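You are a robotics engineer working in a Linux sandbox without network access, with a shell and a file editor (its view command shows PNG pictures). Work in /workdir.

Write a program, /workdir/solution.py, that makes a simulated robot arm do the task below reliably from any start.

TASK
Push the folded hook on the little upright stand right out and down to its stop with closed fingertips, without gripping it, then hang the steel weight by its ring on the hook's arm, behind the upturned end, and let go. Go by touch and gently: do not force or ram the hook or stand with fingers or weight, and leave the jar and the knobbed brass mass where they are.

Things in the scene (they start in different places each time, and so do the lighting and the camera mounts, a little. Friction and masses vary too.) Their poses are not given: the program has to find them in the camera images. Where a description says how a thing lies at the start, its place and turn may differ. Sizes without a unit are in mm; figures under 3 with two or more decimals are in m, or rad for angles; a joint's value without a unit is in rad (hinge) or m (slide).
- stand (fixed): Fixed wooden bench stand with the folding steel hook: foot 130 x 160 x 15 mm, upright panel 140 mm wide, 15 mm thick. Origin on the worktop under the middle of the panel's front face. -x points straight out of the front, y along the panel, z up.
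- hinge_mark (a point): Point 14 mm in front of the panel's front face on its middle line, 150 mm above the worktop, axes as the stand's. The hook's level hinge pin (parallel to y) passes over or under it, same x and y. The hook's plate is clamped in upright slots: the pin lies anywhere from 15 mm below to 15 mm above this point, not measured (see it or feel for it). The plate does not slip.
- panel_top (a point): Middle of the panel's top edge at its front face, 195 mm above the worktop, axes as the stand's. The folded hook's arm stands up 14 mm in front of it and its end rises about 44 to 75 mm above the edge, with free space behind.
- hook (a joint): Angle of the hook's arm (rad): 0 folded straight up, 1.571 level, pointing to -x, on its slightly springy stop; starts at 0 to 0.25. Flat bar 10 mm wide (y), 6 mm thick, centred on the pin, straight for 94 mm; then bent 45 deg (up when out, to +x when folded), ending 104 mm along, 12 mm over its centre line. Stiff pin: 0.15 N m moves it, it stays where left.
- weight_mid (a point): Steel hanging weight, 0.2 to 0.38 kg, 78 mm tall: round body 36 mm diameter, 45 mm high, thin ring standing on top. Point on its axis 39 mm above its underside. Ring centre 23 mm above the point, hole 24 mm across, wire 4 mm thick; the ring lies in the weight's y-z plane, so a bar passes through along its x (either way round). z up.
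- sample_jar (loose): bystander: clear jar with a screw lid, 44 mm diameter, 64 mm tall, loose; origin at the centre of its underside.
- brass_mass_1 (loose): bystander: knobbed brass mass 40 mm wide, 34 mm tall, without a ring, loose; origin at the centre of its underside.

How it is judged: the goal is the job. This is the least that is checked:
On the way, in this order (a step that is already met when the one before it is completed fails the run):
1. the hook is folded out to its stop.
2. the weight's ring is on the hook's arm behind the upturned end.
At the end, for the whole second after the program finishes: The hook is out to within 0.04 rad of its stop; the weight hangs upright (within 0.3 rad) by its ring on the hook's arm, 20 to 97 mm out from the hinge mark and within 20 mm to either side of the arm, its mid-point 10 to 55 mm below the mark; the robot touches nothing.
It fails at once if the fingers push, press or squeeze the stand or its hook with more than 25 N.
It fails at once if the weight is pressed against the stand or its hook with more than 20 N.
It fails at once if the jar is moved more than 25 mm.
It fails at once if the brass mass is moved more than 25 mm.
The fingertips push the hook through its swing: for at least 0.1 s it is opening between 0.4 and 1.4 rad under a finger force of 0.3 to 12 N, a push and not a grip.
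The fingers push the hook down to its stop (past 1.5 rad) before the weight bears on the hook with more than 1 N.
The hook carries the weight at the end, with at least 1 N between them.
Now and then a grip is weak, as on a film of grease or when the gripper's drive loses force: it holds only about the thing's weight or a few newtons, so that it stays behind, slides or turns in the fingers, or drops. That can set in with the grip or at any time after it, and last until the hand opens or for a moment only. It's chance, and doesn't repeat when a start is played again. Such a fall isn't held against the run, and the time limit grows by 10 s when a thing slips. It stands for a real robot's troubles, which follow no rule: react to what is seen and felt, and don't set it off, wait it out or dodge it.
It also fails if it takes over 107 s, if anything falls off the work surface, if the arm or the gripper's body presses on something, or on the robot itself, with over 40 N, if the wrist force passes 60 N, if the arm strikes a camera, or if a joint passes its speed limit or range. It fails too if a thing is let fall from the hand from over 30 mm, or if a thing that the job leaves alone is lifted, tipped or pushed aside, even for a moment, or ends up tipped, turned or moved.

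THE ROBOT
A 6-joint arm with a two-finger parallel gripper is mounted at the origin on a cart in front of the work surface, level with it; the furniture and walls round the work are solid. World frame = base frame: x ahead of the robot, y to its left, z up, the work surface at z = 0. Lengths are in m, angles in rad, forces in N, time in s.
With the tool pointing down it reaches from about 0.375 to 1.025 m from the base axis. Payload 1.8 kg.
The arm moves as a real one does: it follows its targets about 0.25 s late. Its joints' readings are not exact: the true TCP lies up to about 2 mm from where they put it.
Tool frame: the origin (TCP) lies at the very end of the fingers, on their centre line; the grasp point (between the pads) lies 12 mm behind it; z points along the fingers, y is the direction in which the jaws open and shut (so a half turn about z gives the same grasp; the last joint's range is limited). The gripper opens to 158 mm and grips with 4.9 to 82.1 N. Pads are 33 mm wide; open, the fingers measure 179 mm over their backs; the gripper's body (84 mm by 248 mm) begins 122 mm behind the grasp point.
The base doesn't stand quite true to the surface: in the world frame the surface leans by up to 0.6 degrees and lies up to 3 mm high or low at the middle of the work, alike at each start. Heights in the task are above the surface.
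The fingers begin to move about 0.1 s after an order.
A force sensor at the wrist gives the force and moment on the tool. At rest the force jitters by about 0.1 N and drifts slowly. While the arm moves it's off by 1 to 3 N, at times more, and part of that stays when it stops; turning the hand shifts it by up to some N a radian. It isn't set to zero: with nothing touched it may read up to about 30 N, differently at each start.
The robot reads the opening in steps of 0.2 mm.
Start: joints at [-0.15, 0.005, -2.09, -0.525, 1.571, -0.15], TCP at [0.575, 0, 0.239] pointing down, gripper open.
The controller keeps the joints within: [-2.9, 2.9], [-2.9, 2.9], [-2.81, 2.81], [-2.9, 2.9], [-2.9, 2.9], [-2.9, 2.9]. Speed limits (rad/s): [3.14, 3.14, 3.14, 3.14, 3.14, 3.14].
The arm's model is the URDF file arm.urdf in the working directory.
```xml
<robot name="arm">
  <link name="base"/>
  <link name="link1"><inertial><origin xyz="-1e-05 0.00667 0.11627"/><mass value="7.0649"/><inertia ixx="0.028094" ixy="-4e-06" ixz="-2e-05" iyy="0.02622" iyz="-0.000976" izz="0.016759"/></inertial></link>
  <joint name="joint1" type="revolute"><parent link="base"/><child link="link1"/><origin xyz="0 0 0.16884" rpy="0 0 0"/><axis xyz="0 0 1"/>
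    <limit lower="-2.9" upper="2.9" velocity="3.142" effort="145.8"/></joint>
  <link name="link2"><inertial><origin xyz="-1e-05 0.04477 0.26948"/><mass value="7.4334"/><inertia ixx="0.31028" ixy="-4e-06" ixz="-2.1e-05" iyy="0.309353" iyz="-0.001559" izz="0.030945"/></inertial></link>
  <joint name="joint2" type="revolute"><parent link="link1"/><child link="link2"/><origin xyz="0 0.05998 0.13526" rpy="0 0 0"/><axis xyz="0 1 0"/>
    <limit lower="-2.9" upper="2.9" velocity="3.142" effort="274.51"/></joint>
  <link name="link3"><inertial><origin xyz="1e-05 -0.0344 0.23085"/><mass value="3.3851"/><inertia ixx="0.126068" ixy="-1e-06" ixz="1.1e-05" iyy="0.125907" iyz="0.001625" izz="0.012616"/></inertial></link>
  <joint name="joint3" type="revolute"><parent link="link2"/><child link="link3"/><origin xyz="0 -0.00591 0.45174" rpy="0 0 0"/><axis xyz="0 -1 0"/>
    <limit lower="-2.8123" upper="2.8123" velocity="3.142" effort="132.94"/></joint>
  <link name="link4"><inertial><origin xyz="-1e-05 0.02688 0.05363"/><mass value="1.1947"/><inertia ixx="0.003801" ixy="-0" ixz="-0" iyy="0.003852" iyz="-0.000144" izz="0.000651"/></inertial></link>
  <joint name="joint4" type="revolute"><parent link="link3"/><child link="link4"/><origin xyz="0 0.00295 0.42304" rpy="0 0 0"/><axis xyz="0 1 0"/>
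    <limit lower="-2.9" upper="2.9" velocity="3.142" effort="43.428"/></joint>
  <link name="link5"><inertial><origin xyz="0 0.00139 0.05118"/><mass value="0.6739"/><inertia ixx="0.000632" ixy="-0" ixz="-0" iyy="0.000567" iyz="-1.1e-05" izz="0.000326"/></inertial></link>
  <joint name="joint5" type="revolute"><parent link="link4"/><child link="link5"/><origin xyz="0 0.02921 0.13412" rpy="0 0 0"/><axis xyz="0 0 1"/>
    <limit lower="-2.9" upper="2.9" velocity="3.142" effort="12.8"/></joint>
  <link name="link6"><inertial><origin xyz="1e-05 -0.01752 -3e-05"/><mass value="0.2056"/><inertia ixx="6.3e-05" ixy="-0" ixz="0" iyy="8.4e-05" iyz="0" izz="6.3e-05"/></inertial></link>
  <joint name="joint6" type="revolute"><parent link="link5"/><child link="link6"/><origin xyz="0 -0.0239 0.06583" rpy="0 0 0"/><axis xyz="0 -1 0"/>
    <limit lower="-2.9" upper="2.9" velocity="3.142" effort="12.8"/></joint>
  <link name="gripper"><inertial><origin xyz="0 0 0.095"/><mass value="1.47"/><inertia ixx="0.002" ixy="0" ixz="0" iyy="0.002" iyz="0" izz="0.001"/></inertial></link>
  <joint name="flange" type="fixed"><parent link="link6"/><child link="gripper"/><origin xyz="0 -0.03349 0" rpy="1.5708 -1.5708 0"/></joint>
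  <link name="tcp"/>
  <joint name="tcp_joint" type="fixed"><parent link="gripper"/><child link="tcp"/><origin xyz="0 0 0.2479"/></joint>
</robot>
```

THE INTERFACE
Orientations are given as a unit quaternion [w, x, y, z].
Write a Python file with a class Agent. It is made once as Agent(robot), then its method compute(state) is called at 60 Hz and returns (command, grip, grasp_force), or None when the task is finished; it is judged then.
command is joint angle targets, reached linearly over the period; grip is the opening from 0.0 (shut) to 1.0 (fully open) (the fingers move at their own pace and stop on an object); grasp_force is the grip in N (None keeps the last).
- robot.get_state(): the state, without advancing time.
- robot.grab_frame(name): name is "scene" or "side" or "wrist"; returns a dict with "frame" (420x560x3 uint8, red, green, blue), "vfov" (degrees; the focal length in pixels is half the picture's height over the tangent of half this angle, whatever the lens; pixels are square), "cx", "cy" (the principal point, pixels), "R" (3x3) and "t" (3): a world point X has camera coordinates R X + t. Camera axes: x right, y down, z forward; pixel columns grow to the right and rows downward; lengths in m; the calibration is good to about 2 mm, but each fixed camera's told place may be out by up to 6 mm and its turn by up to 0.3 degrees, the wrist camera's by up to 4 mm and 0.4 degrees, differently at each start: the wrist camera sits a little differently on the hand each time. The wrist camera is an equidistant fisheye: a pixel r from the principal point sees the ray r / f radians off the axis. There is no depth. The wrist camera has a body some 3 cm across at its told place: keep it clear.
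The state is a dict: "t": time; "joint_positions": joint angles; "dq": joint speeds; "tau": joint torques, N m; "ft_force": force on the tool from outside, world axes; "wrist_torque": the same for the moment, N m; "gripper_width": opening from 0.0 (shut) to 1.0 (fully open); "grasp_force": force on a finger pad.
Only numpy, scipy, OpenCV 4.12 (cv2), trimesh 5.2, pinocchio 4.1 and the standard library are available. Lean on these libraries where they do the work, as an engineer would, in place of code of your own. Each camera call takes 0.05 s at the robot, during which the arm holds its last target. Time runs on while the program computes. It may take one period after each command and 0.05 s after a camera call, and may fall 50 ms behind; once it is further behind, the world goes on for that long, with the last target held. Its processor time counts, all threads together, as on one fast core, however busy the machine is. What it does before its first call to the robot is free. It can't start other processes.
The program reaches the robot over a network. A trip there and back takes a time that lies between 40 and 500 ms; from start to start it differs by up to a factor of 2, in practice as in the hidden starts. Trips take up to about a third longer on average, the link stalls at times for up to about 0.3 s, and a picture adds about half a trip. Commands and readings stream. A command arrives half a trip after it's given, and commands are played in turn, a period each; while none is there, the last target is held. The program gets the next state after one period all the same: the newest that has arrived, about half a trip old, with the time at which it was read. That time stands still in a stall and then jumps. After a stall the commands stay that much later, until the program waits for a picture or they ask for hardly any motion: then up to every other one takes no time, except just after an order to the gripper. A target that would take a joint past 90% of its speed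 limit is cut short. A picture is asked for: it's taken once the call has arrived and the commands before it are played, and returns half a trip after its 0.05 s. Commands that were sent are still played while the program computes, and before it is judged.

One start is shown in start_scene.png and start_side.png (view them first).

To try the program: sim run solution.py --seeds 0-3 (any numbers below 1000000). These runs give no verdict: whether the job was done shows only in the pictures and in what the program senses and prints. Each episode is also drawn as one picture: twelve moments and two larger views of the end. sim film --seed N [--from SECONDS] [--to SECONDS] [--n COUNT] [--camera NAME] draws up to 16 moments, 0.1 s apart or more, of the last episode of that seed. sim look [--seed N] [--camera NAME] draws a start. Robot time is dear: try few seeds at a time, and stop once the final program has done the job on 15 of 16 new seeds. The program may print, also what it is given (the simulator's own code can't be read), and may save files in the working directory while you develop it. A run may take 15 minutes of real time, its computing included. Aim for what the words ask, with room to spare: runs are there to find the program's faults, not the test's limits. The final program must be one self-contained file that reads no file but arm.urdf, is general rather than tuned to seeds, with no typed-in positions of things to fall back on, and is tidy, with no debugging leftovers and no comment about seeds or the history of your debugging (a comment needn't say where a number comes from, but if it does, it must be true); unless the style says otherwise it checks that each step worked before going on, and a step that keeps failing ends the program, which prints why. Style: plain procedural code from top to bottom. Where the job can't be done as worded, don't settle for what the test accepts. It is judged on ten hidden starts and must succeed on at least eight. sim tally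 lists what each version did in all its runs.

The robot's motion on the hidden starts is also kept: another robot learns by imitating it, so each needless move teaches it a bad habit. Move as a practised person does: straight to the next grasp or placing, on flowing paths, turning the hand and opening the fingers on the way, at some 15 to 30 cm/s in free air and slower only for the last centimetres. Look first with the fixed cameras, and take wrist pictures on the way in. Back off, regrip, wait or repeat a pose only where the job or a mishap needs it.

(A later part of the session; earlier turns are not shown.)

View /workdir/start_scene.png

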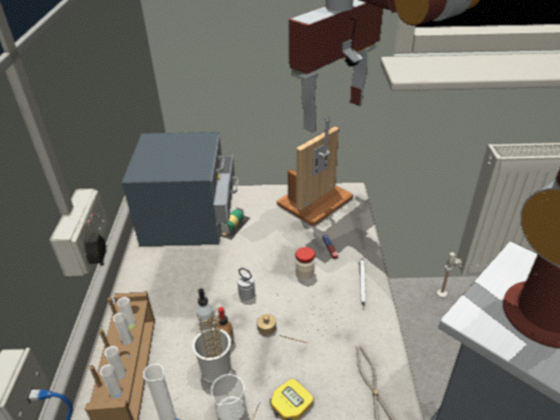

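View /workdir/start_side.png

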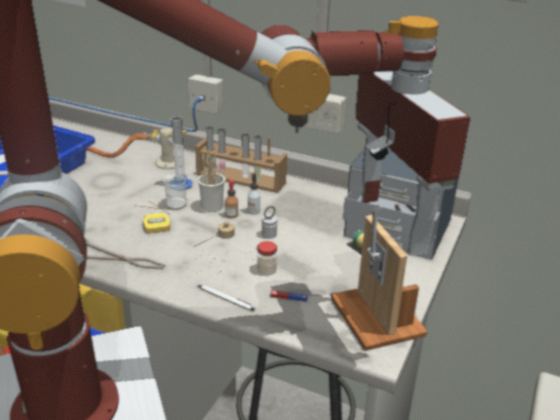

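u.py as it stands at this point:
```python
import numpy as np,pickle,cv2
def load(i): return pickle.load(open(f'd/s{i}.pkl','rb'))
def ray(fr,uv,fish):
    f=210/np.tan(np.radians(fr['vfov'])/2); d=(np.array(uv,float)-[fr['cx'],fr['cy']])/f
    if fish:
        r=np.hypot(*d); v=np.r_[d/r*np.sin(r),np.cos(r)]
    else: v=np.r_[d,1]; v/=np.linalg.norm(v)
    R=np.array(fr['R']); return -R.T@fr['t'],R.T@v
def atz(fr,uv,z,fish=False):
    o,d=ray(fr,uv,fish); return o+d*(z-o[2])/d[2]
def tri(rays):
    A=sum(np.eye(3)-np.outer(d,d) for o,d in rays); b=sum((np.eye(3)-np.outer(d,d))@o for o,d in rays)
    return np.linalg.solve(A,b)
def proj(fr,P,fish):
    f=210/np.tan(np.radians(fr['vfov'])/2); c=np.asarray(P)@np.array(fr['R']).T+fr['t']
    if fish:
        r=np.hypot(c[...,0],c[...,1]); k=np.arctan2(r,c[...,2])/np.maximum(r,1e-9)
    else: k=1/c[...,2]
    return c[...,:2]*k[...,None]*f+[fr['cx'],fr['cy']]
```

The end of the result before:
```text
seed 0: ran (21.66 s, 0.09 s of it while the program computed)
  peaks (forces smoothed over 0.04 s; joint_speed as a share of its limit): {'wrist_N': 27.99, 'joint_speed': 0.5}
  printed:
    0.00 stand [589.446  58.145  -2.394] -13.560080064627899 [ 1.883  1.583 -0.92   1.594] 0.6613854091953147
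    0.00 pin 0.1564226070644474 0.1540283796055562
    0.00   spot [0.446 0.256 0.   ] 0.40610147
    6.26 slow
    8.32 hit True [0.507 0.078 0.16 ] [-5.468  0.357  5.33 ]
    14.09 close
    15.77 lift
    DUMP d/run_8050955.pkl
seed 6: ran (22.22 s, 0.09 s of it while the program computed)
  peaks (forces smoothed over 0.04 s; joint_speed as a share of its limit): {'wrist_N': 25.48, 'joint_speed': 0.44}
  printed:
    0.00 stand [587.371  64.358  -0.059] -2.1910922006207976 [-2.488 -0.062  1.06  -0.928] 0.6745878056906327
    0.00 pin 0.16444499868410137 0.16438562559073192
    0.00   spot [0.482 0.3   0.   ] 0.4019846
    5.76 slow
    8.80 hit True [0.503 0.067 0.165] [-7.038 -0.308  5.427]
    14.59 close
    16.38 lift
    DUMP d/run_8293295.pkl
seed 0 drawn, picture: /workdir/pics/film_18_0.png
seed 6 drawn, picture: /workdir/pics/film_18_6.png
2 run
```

```bash
cd /workdir; cat >> u.py <<'E'
def rec(i): return pickle.load(open(f'd/r{i}.pkl','rb'))
def plot(T,groups,name='v.png',W=1800,H=240):
    out=[]; t=np.arange(len(T))
    for title,Y in groups:
        Y=np.atleast_2d(Y.T).T; im=np.full((H,W,3),255,'u1'); lo,hi=Y.min(),Y.max()+1e-9
        for k in range(0,len(T),60): cv2.line(im,(int(k/len(T)*W),0),(int(k/len(T)*W),H),(220,)*3); cv2.putText(im,'%.1f'%T[k,0],(int(k/len(T)*W),H-2),0,.35,(0,0,0))
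        for y,c in zip(Y.T,[(0,0,255),(0,160,0),(255,0,0),(0,0,0),(200,0,200),(0,200,200)]):
            cv2.polylines(im,[np.int32(np.c_[t/len(T)*W,(H-15)-(y-lo)/(hi-lo)*(H-30)])],False,c)
        cv2.putText(im,'%s  %.4g .. %.4g'%(title,lo,hi),(5,14),0,.5,(0,0,0)); out.append(im)
    cv2.imwrite(name,np.vstack(out))
E
python3 -c "
from u import *
np.set_printoptions(precision=2,suppress=True,linewidth=200)
r=rec(6);T=np.array(r['trace'])
plot(T,[('z',T[:,[3,8]]),('err mm',np.clip((T[:,6:9]-T[:,1:4])*1e3,-10,10)),('F',T[:,9:12]-T[0,9:12]),('w',T[:,[12,29]]),('gf',T[:,13]),('dq',np.clip(T[:,20:26]-T[:,14:20],-.02,.02))])
k=[l[1] for l in r['log'] if l[2][0]=='hit'][0]
for row in T[k-90:k+60:3]: print(row[0], row[[3,8,1,6]]*1e3,row[9:12]-T[k-170,9:12])
S=r['shots'][3:]+rec(0)['shots'][3:]
im=[s[1]['frame'] for s in S]
cv2.imwrite('v2.png',np.vstack([np.hstack([im[1],im[3],im[4]]),np.hstack([im[8],im[10],im[11]]),np.hstack([im[5],im[6],im[13]])])[...,::-1])
"
```

View /workdir/v.png

View /workdir/v2.png

View /workdir/pics/film_18_6.png

```text
7.325 [170.04 172.1  503.   502.71] [-3.02  0.01  0.73]
7.3667 [169.79 171.91 502.99 502.71] [-3.1  -0.25  0.81]
7.425 [169.55 171.6  502.97 502.67] [-3.06  0.06  0.61]
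7.4583 [169.3  171.47 502.96 502.71] [-2.98 -0.28  0.5 ]
7.5 [169.05 171.35 502.95 502.82] [-3.11 -0.49  0.52]
7.5667 [168.8  171.12 502.93 502.91] [-3.   -0.72  0.6 ]
7.6083 [168.55 170.94 502.92 502.93] [-3.05 -0.64  0.73]
7.6583 [168.3  170.66 502.91 502.89] [-2.89 -0.32  0.92]
7.7167 [168.05 170.35 502.89 502.86] [-2.9  -0.35  1.01]
7.7667 [167.8  170.11 502.88 502.84] [-2.9  -0.35  0.88]
7.8083 [167.55 169.89 502.87 502.82] [-3.06 -0.26  0.67]
7.8667 [167.3  169.64 502.85 502.87] [-2.98 -0.23  0.79]
7.9167 [167.05 169.49 502.84 502.96] [-3.04 -0.38  0.59]
7.9667 [166.8  169.26 502.83 502.97] [-2.89 -0.32  0.79]
8.0083 [166.55 169.04 502.81 502.95] [-2.89 -0.44  0.66]
8.0333 [166.3  168.91 502.8  502.94] [-3.01 -0.44  0.46]
8.1083 [166.05 168.52 502.79 502.9 ] [-3.14 -0.38  0.88]
8.175 [165.8  168.19 502.77 502.87] [-3.14 -0.59  0.66]
8.2167 [165.55 167.97 502.76 502.86] [-3.26 -0.57  0.72]
8.2667 [165.3  167.72 502.75 502.85] [-3.03 -0.55  0.48]
8.3167 [165.05 167.47 502.73 502.83] [-3.04 -0.33  0.55]
8.3667 [164.8  167.22 502.72 502.81] [-3.24 -0.46  0.49]
8.4167 [164.55 166.96 502.71 502.79] [-3.15 -0.28  0.44]
8.4667 [164.3  166.71 502.69 502.77] [-3.38 -0.32  0.27]
8.5083 [164.05 166.48 502.68 502.75] [-3.27 -0.35  0.43]
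8.5417 [163.8  166.34 502.67 502.77] [-3.1  -0.36  0.58]
8.6167 [163.55 165.95 502.65 502.73] [-3.12 -0.19  0.69]
8.6667 [163.3  165.72 502.64 502.73] [-3.92 -0.32  1.46]
8.7083 [163.05 165.63 502.63 502.74] [-5.26 -0.33  3.44]
8.7667 [162.8  165.5  502.61 502.76] [-6.99 -0.29  5.43]
8.8167 [165.44 165.39 502.61 502.78] [-8.57 -0.41  7.51]
8.8667 [165.44 165.31 502.61 502.8 ] [-9.97 -0.52  9.28]
8.9083 [165.44 165.22 502.61 502.8 ] [-11.17  -0.64  10.87]
8.9583 [165.44 165.15 502.61 502.83] [-12.63  -0.47  12.68]
9.025 [165.44 165.02 502.61 502.83] [-14.48  -0.27  15.4 ]
9.0667 [165.44 164.97 502.61 502.86] [-15.78  -0.17  16.67]
9.1167 [165.44 164.88 502.61 502.87] [-17.25  -0.31  18.48]
9.1667 [165.44 164.86 502.61 502.87] [-17.46  -0.45  18.74]
9.225 [165.44 164.87 502.61 502.89] [-17.58  -0.42  18.79]
9.2417 [165.44 164.88 502.61 502.89] [-17.62  -0.38  18.63]
9.275 [165.44 164.86 502.61 502.88] [-17.34  -0.57  18.74]
9.3583 [165.44 164.88 502.61 502.87] [-17.48  -0.74  18.6 ]
9.425 [165.44 164.87 502.61 502.87] [-17.43  -0.59  18.73]
9.4667 [165.44 164.87 502.61 502.89] [-17.52  -0.68  18.76]
9.5167 [165.44 164.87 502.61 502.88] [-17.49  -0.74  18.73]
9.5583 [165.47 164.88 502.61 502.88] [-17.57  -0.78  18.75]
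9.6083 [165.9  164.87 502.61 502.88] [-17.33  -0.8   18.75]
9.6667 [167.58 164.87 502.61 502.89] [-17.29  -0.81  18.8 ]
9.7167 [171.36 164.87 502.61 502.89] [-17.4   -0.64  18.55]
9.7667 [177.58 164.87 502.61 502.88] [-17.58  -0.56  18.65]
```

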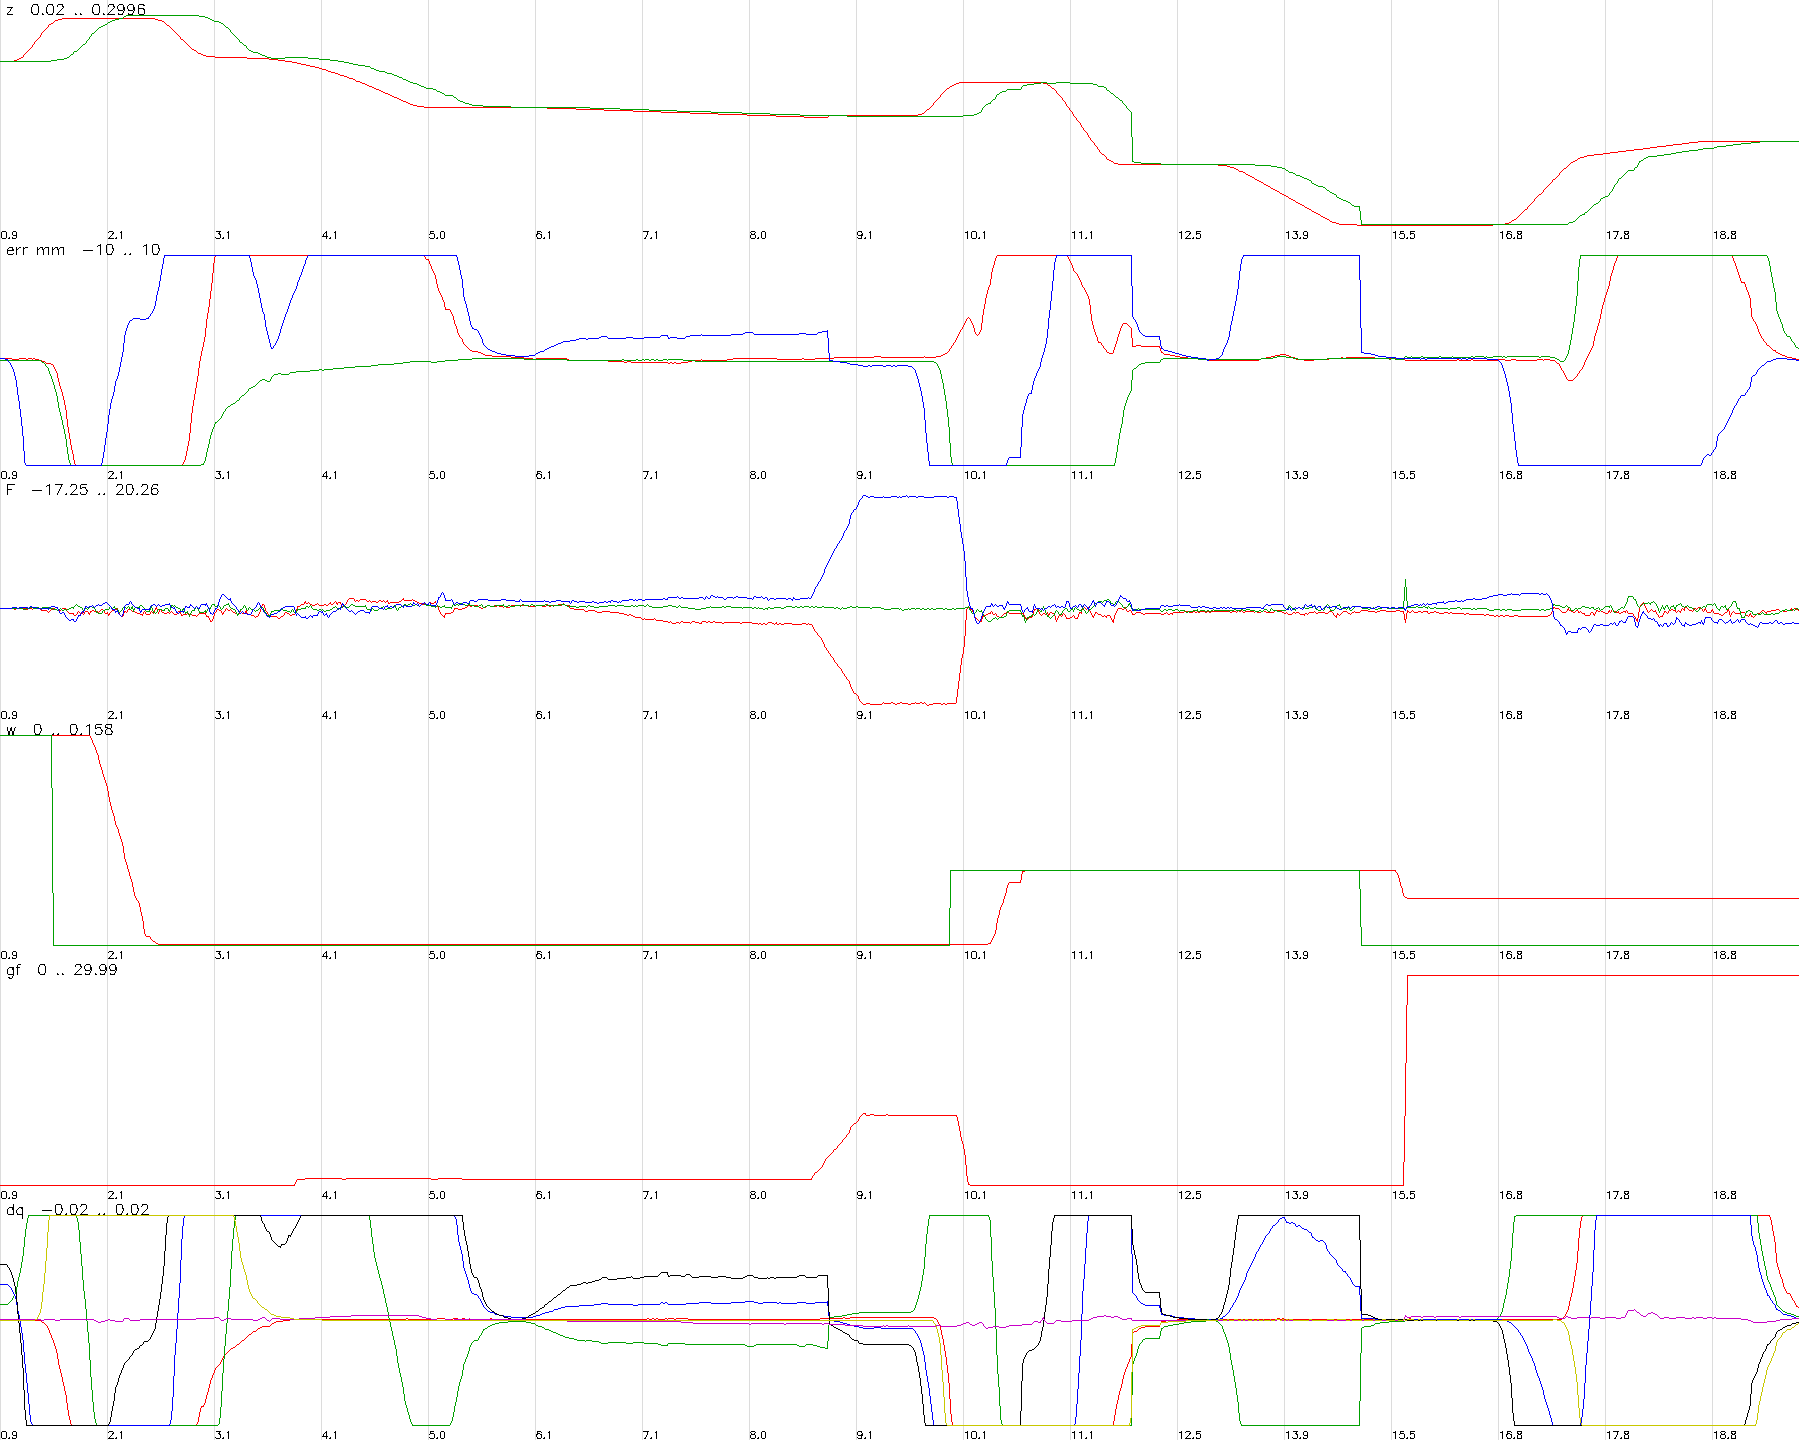

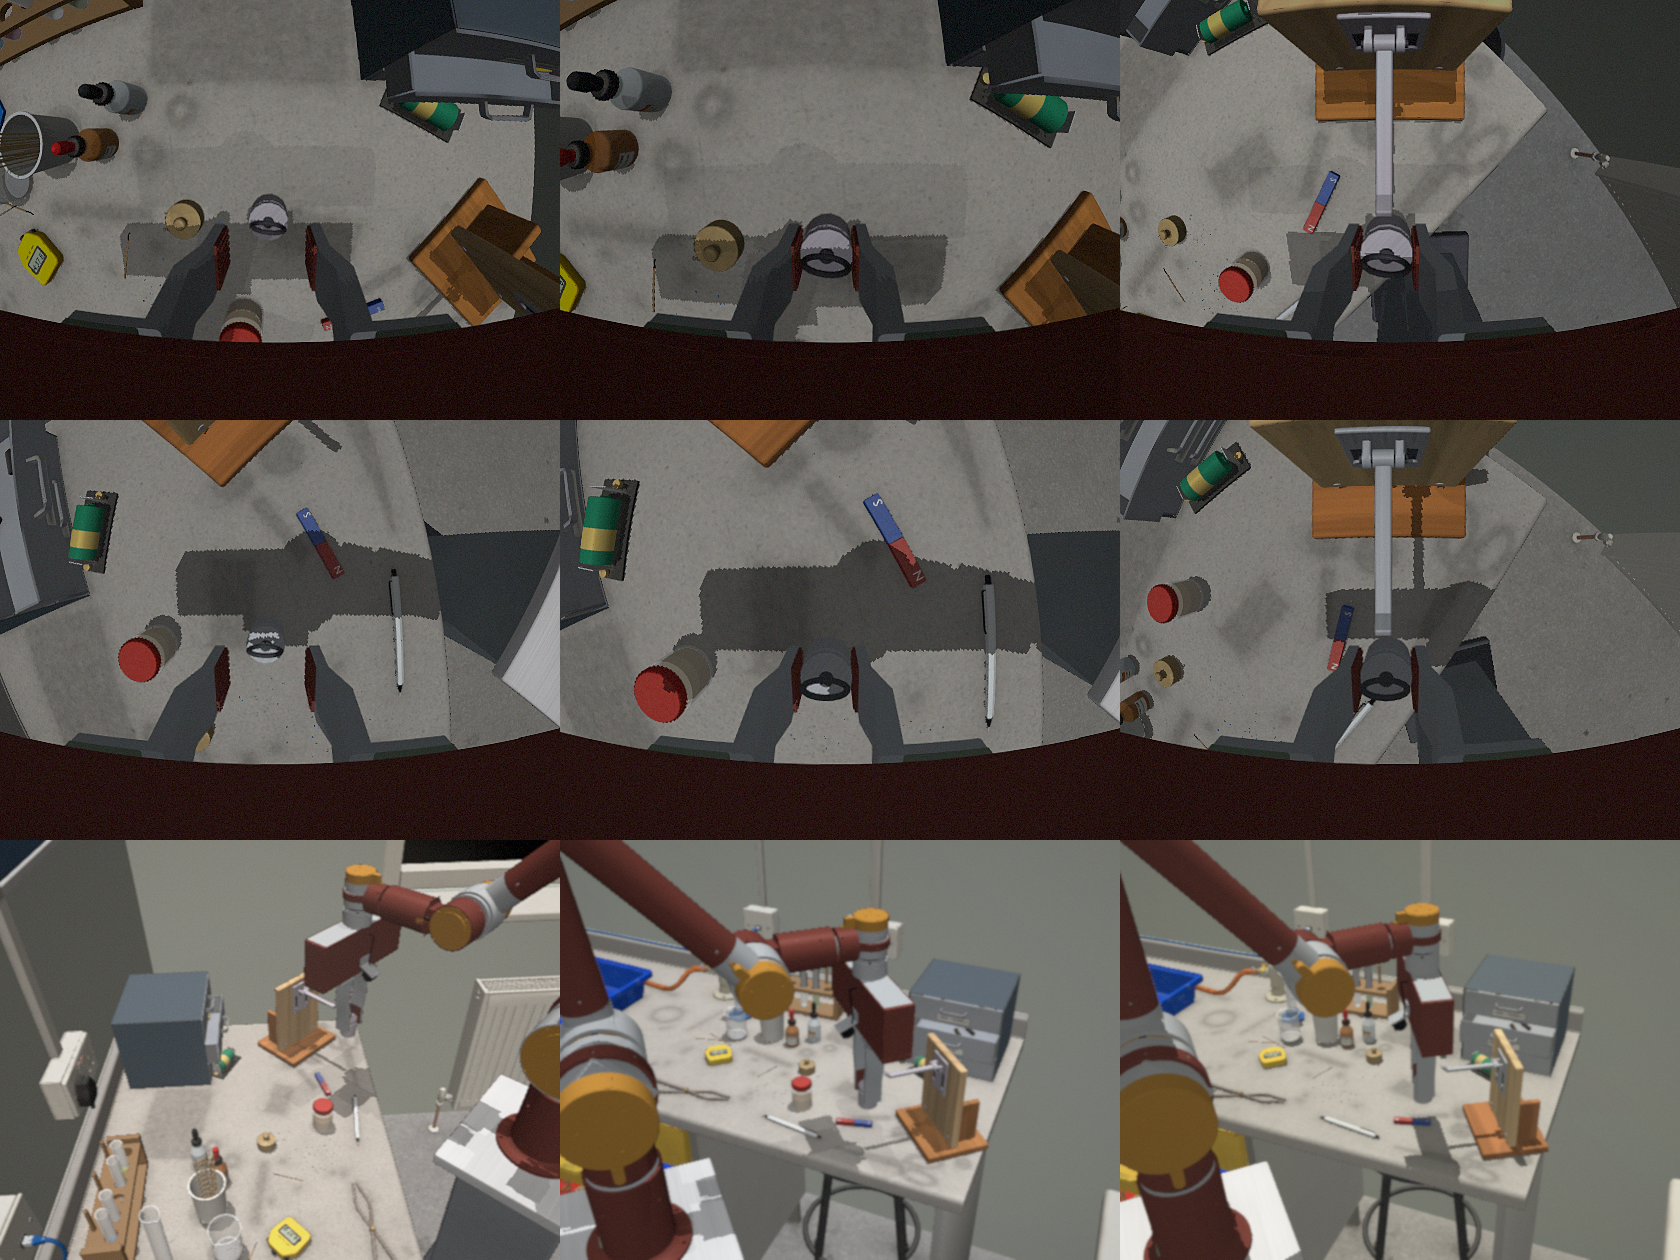

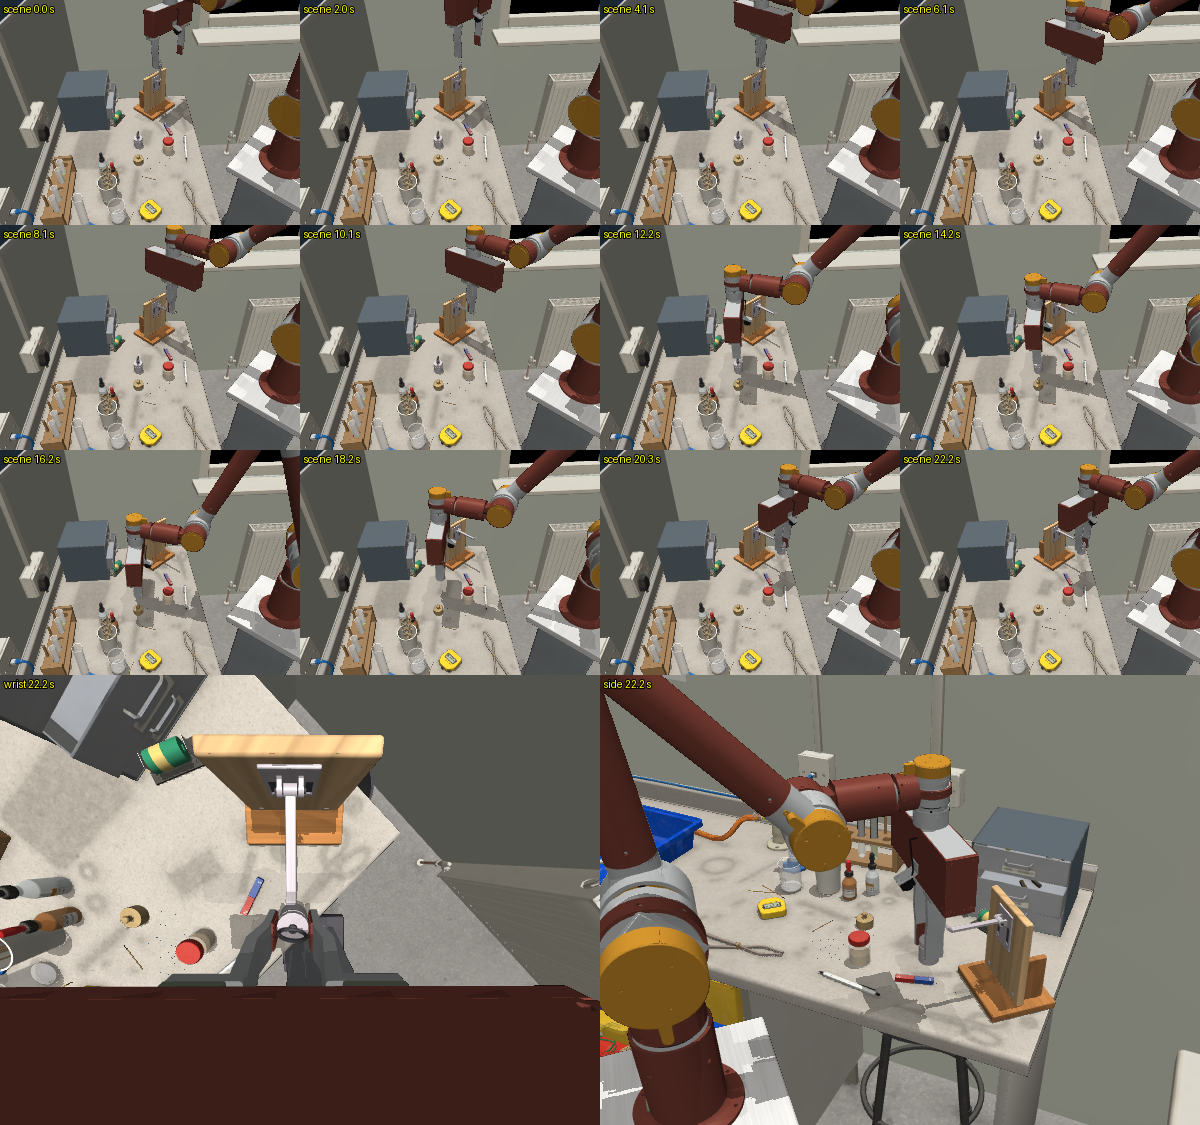

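```bash
cd /workdir; python3 -c "
from u import *
g=lambda im:(255*(im/255.)**.6).astype('u1')
z=lambda im,k:cv2.resize(g(im),None,fx=k,fy=k,interpolation=cv2.INTER_CUBIC)
a=[]
for i in (0,5,13):
    f=load(i)['wrist']['frame']; a.append(np.hstack([z(f[215:300,125:175],6),z(f[215:300,358:408],6)]))
b=[]
for i in (0,6):
    S=rec(i)['shots'][3:]
    b.append(np.hstack([z(S[k][1]['frame'][185:295,217:317],6) for k in (1,2,4)]))
cv2.imwrite('v.png',np.vstack([np.hstack(a)]+b)[...,::-1])
"
```

View /workdir/v.png

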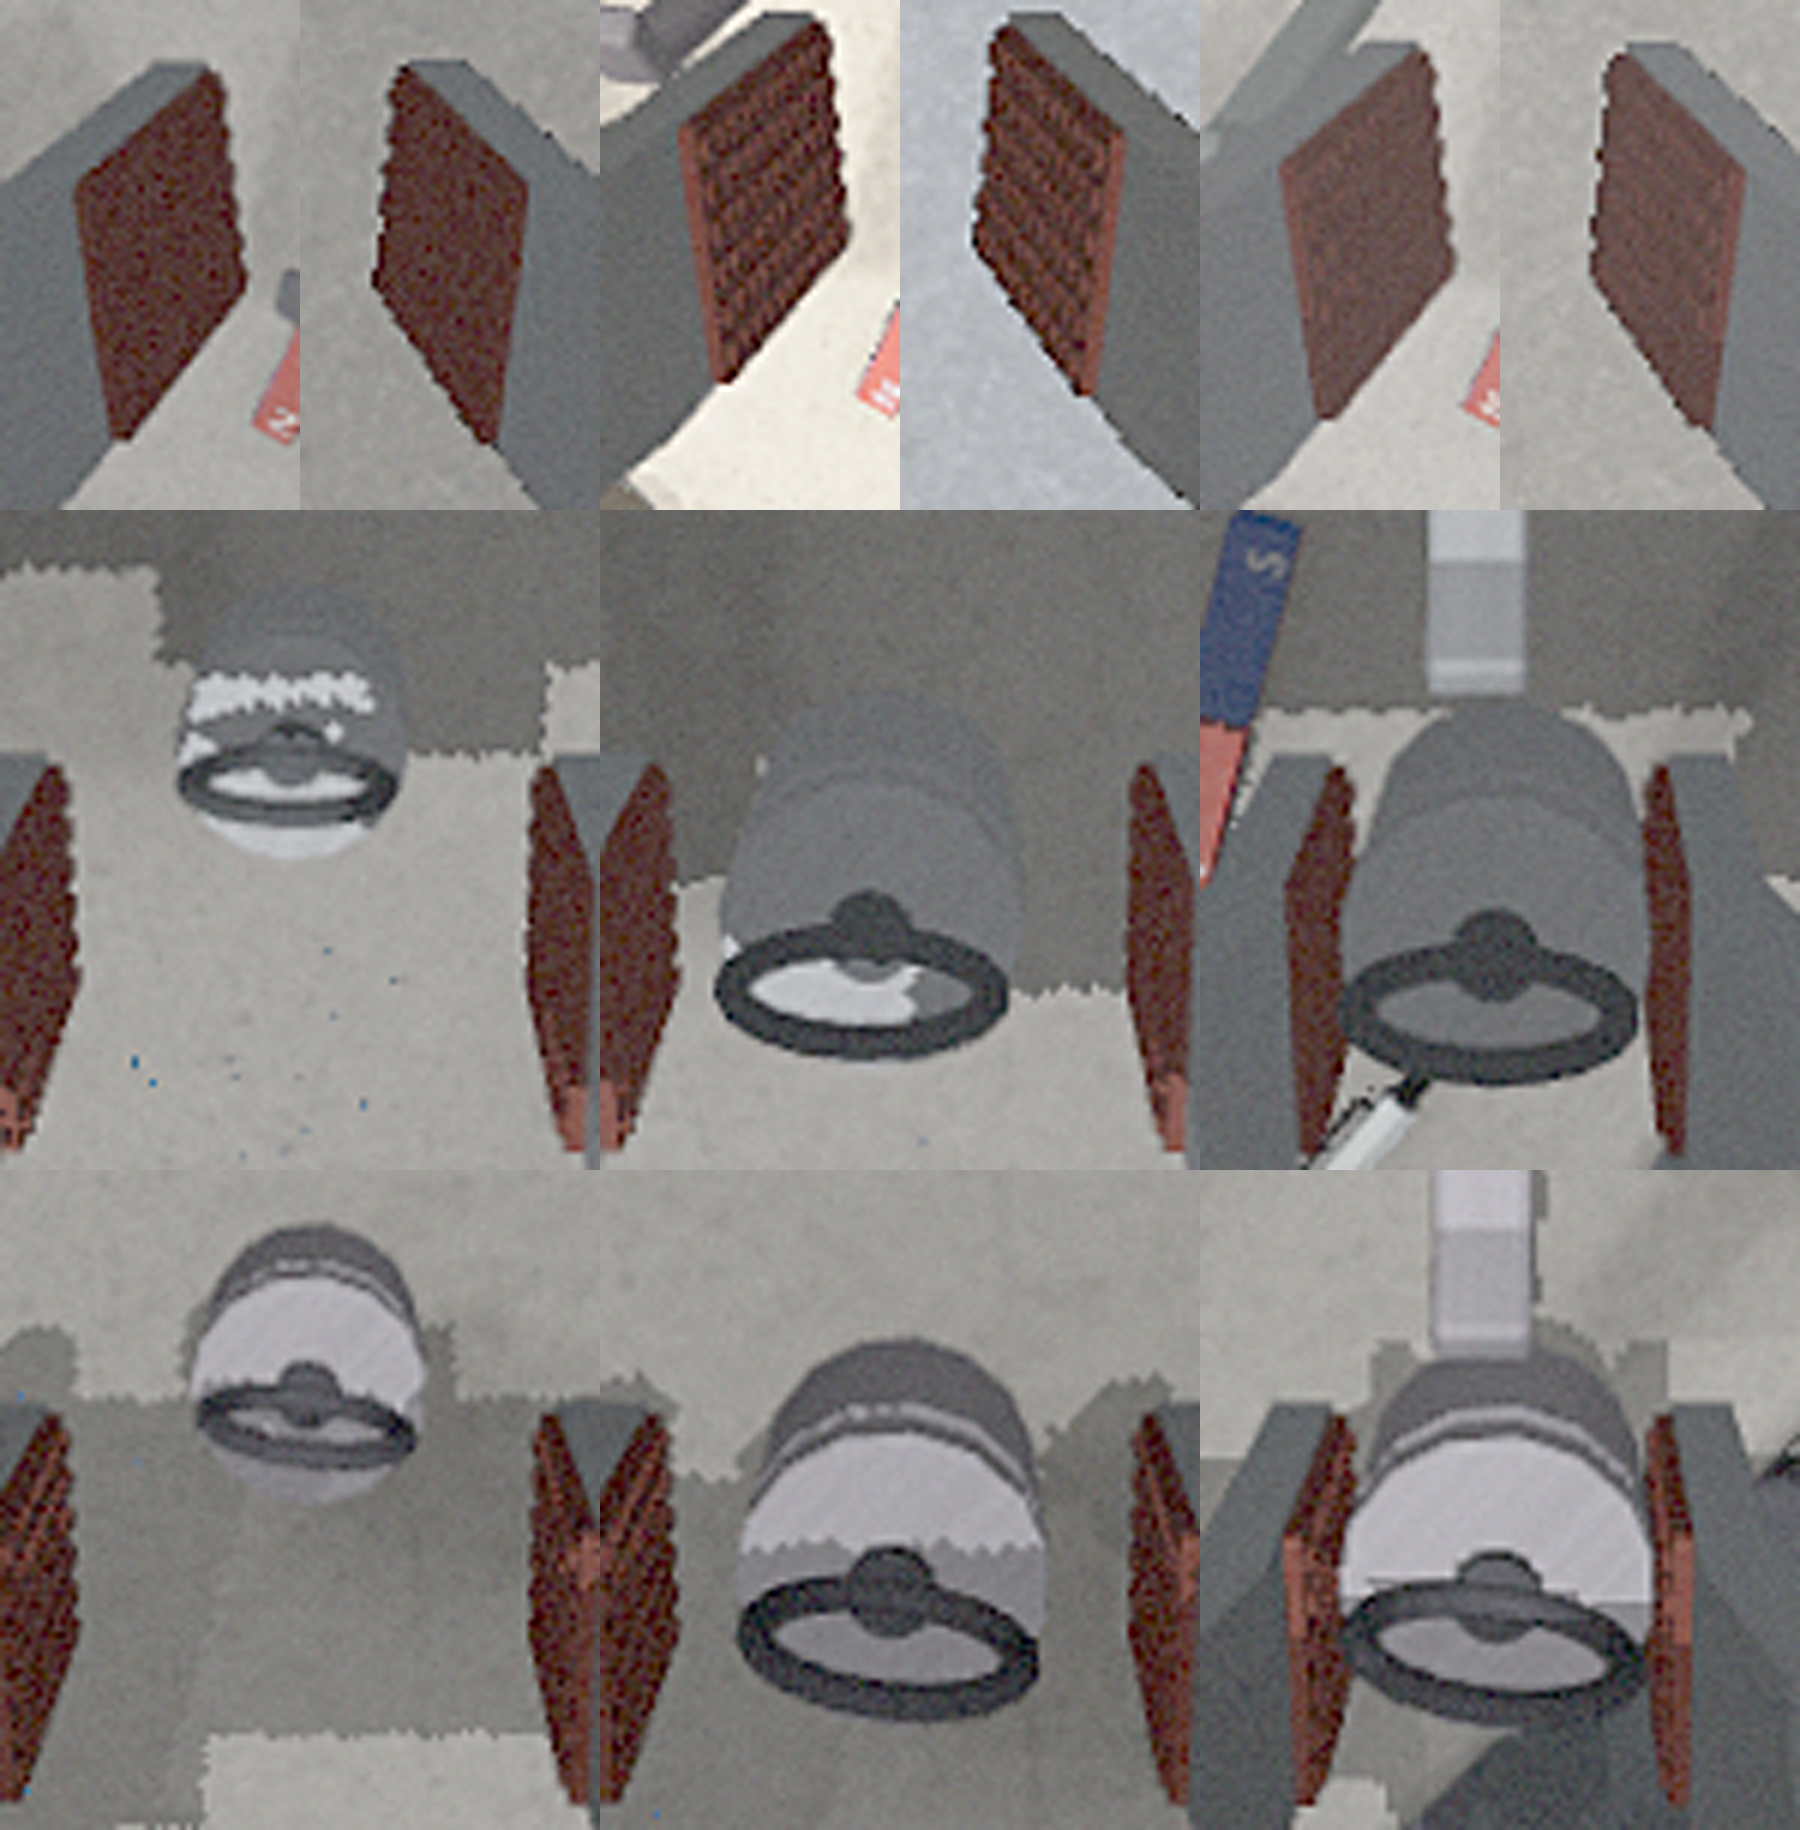

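```bash
cd /workdir; cat > t7.py <<'E'
exec(open('p_head.py').read()+open('p_vis.py').read()+open('p_mot.py').read())
from u import load
from scipy.optimize import least_squares
np.set_printoptions(precision=2,suppress=True,linewidth=200)
log=lambda *a:0
def model(d):
    a,z0,L,t,zb,yf=d; P=[];T=[]
    for s in(-1,1):
        c=np.array([[a,s*(yf+t),-z0],[a,s*(yf+t),-L],[-a,s*(yf+t),-L],[-a,s*yf,-L],[-a,s*yf,-z0],[a,s*yf,-z0]])
        for i,j in((0,1),(1,2),(3,4),(4,5)):
            P.append(np.linspace(c[i],c[j],16)[2:-2]); T.append(np.tile(unit(c[j]-c[i]),(12,1)))
    P.append(np.linspace([.042,-.06,-zb],[.042,.06,-zb],30)); T.append(np.tile([0,1,0],(30,1)))
    return np.vstack(P),np.vstack(T)
O=[load(i) for i in range(16)]; V=[make_view(o['wrist'],True) for o in O]; H=[forward(o['st']['joint_positions']) for o in O]
d=np.array([.0155,.001,.048,.002,.163,.079])
def place_(v,h,p,P):
    eye=to_local(h,v.eye)
    return project(v,to_world(h,(P-eye-p[:3])@rot(*p[3:6])+eye))
for it in range(5):
  R=[]
  for v,h in zip(V,H):
    img=v.tint[...,0].copy()
    p,q=fit_edges([(img,.004,lambda p:model(d),lambda p,P:place_(v,h,p,P))],np.zeros(6),[.0025]*3+[.004]*3,(14,8,4,2,2))
    R.append(np.r_[p,q])
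  R=np.array(R); 
  obs=[]
  for v,h,p in zip(V,H,R):
    P,T=model(d); px=place_(v,h,p,P); n=unit(place_(v,h,p,P+1e-4*T)-px)[:,::-1]*[1,-1]
    off,tr=find_edges(v.tint[...,0].copy(),px,n,3,.004); obs.append((px+n*off[:,None],n,tr))
  def res(x):
    P=model(np.r_[x[:5],.079])[0]; out=[]
    for k,(v,h,(px,n,tr)) in enumerate(zip(V,H,obs)):
        p=x[5+6*k:11+6*k]; out+= [((place_(v,h,p,P)-px)*n).sum(1)*tr, p/np.array([.0025]*3+[.004]*3)]
    return np.concatenate(out)
  r=least_squares(res,np.r_[d[:5],R[:,:6].ravel()],loss='soft_l1',x_scale=1e-3); d[:5]=r.x[:5]; print(d*1e3,np.std(r.fun))
print(np.c_[R[:,:3]*1e3,np.degrees(R[:,3:6]),R[:,6]]); print(R.mean(0)*1e3)
for i,(o,v,h,p) in enumerate(zip(O,V,H,R)):
    eye=v.eye+h[0]@p[:3]; v.R=v.R@h[0]@rot(*p[3:6]).T@h[0].T; v.eye=eye; v.t=-v.R@eye
    s,pz=find_stand([make_view(o[n],False) for n in('scene','side')],v); print(i,s[1]*1e3,round(pz*1e3,1),round((pz+s[1][2])*1e3,1))
E
python3 t7.py; python3 -c "
from u import *
np.set_printoptions(precision=2,suppress=True,linewidth=200)
r=rec(0);T=np.array(r['trace'])
k=[l[1] for l in r['log'] if l[2][0]=='hit'][0]
for row in T[k-18:k+30:2]: print(row[0], row[[3,8,1,6]]*1e3,row[9:12]-T[k-130,9:12],row[13])"
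```

```text
[ 15.11   4.75  49.5    1.42 163.2   79.  ] 0.45743152569952494
[ 15.11   4.69  49.39   1.44 163.06  79.  ] 0.4593098238063717
[ 15.11   4.7   49.4    1.44 162.99  79.  ] 0.4525555237496567
[ 15.11   4.71  49.38   1.45 162.94  79.  ] 0.4427818215855885
[ 15.1    4.7   49.33   1.47 162.85  79.  ] 0.43849056519616586
[[ 0.5  -0.67 -0.12 -0.09  0.3   0.15  0.86]
 [ 0.73  2.53 -0.15 -0.14  0.1   0.08  0.87]
 [ 0.33 -0.41 -2.12  0.03  0.45 -0.04  0.82]
 [-0.28  0.19  1.23 -0.08 -0.08  0.07  0.84]
 [ 0.49  0.18 -2.37 -0.02 -0.46  0.07  0.82]
 [-0.76 -0.54 -0.35  0.07 -0.69 -0.12  0.79]
 [-0.95 -0.78  1.89 -0.02  0.18  0.07  0.85]
 [-0.09  1.06  0.4  -0.07 -0.01  0.16  0.88]
 [ 0.25  1.25  0.16  0.02  0.04 -0.17  0.85]
 [-0.38 -1.2   0.54  0.04 -0.15  0.05  0.88]
 [ 1.27  2.52 -2.78 -0.13  0.09  0.05  0.85]
 [ 1.08 -1.05 -2.71  0.09  0.35 -0.04  0.82]
 [-0.7   0.62  2.64 -0.04 -0.28 -0.06  0.83]
 [-0.59 -1.74  1.    0.08 -0.03 -0.03  0.84]
 [ 0.37 -0.51 -0.27 -0.04  0.15  0.03  0.83]
 [-0.91  3.45  1.91 -0.15  0.06 -0.02  0.84]]
[  0.02   0.31  -0.07  -0.49   0.03   0.27 841.93]
0 [592.21  58.29  -1.  ] 156.3 155.3
1 [584.28 131.86  -3.  ] 141.2 138.2
2 [577.42  60.1   -0.6 ] 150.1 149.5
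3 [568.94  54.25  -1.17] 135.9 134.8
4 [566.65 110.23  -6.02] 148.8 142.7
5 [597.94 113.67  -4.29] 135.2 131.0
6 [587.79  65.    -0.54] 164.4 163.9
7 [576.73  90.89  -3.59] 141.7 138.1
8 [597.07  37.33  -2.77] 138.3 135.5
9 [600.83  59.61  -2.26] 153.3 151.0
10 [604.11  51.99  -3.08] 146.9 143.8
11 [571.68  79.52  -0.9 ] 135.9 135.0
12 [574.72 126.36  -4.27] 143.3 139.0
13 [601.22 115.67  -0.25] 134.2 133.9
14 [599.23  67.7   -2.78] 150.0 147.2
15 [581.15 116.73  -4.49] 149.1 144.7
8.025 [158.52 161.26 507.31 507.23] [-1.49  0.11  0.23] 0.7599875517189503
8.0583 [158.36 161.12 507.3  507.24] [-1.41  0.28  0.18] 0.7612297497689724
8.0917 [158.19 160.95 507.29 507.23] [-1.55  0.45  0.43] 0.7626353390514851
8.125 [158.02 160.78 507.28 507.22] [-1.71  0.33  0.36] 0.7641008868813515
8.1667 [157.86 160.56 507.27 507.21] [-1.85  0.25  0.35] 0.766601599752903
8.2 [157.69 160.43 507.26 507.22] [-2.53  0.2   1.65] 1.4835638925433159
8.2333 [157.52 160.37 507.25 507.24] [-3.65  0.19  2.99] 1.9668853282928467
8.2667 [157.36 160.31 507.25 507.25] [-4.64  0.28  3.98] 2.5165989249944687
8.3 [157.19 160.23 507.24 507.26] [-5.55  0.14  5.35] 3.228602483868599
8.3417 [160.17 160.15 507.23 507.29] [-7.02  0.11  7.3 ] 3.9951588213443756
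8.375 [160.17 160.07 507.23 507.29] [-7.71  0.02  7.9 ] 4.541049306581044
8.4083 [160.17 160.01 507.23 507.33] [-8.87  0.01  9.45] 5.183842942788033
8.4417 [160.17 159.94 507.23 507.31] [-9.95  0.13 10.7 ] 5.820750734856119
8.475 [160.17 159.89 507.23 507.33] [-10.71   0.03  12.  ] 6.405814560712315
8.4917 [160.17 159.85 507.23 507.34] [-11.04   0.05  12.45] 6.719065923825838
8.5167 [160.17 159.82 507.23 507.35] [-12.03   0.1   13.39] 7.216659635596443
8.55 [160.17 159.76 507.23 507.36] [-13.01   0.17  14.63] 7.843305464048171
8.6 [160.17 159.68 507.23 507.38] [-14.33   0.07  16.52] 8.754139588563703
8.6333 [160.17 159.63 507.23 507.4 ] [-15.34   0.01  17.54] 9.397816048967798
8.6667 [160.17 159.57 507.23 507.41] [-16.43  -0.02  18.9 ] 10.008492553097312
8.7 [160.17 159.5  507.23 507.43] [-17.26   0.11  20.29] 10.567605714459205
8.7333 [160.17 159.46 507.23 507.45] [-17.98   0.18  21.47] 11.23644242528826
8.775 [160.17 159.46 507.23 507.43] [-17.9    0.12  21.06] 11.040608621842694
8.8083 [160.17 159.47 507.23 507.45] [-17.98   0.09  21.19] 11.130260200880002
```

```bash
cd /workdir; cat > t8.py <<'E'
exec(open('p_head.py').read()+open('p_vis.py').read()+open('p_mot.py').read())
from u import load
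log=lambda *a:0
ims=[]
for i in range(12):
    o=load(i); V=[make_view(o[n],n=='wrist') for n in('scene','side','wrist')]
    stand,pz=find_stand(V[:2],V[2]); F=V[:2]
    G=grid([.52,.3,0],.3,.008)
    zs=np.arange(.01,.22,.01)
    P=G[...,None,:]+zs[:,None]*UP
    occ=True
    for v in F:
        m=(steel_mask(v)>.8)|(np.abs(v.red)>.12)|(v.light<.25)
        m=cv2.morphologyEx(m.astype('u1'),cv2.MORPH_CLOSE,np.ones((5,5)))
        occ=occ&(sample(m.astype('f4'),project(v,P))>.5)
    H=np.cumprod(occ,2).sum(2)*.01
    im=cv2.applyColorMap((H/.21*255).astype('u1'),cv2.COLORMAP_TURBO)[::-1,::-1]
    im=cv2.resize(im,None,fx=6,fy=6,interpolation=0)
    px=lambda p:(int((.6-p[1])/.008*6+3),int((.82-p[0])/.008*6+3))
    cv2.circle(im,px(spots(F,[steel_mask(v) for v in F],.024,.02,1)[0]),13,(255,255,255))
    cv2.line(im,px([.645,.322]),px([.775,.454]),(255,255,255));cv2.line(im,px([.645,.322]),px([.793,.174]),(255,255,255))
    cv2.line(im,px(to_world(stand,[0,-.07,0])),px(to_world(stand,[0,.07,0])),(255,255,255))
    ims.append(im)
cv2.imwrite('v.png',np.vstack([np.hstack(ims[k:k+4]) for k in range(0,12,4)]))
E
python3 t8.py
```

View /workdir/v.png

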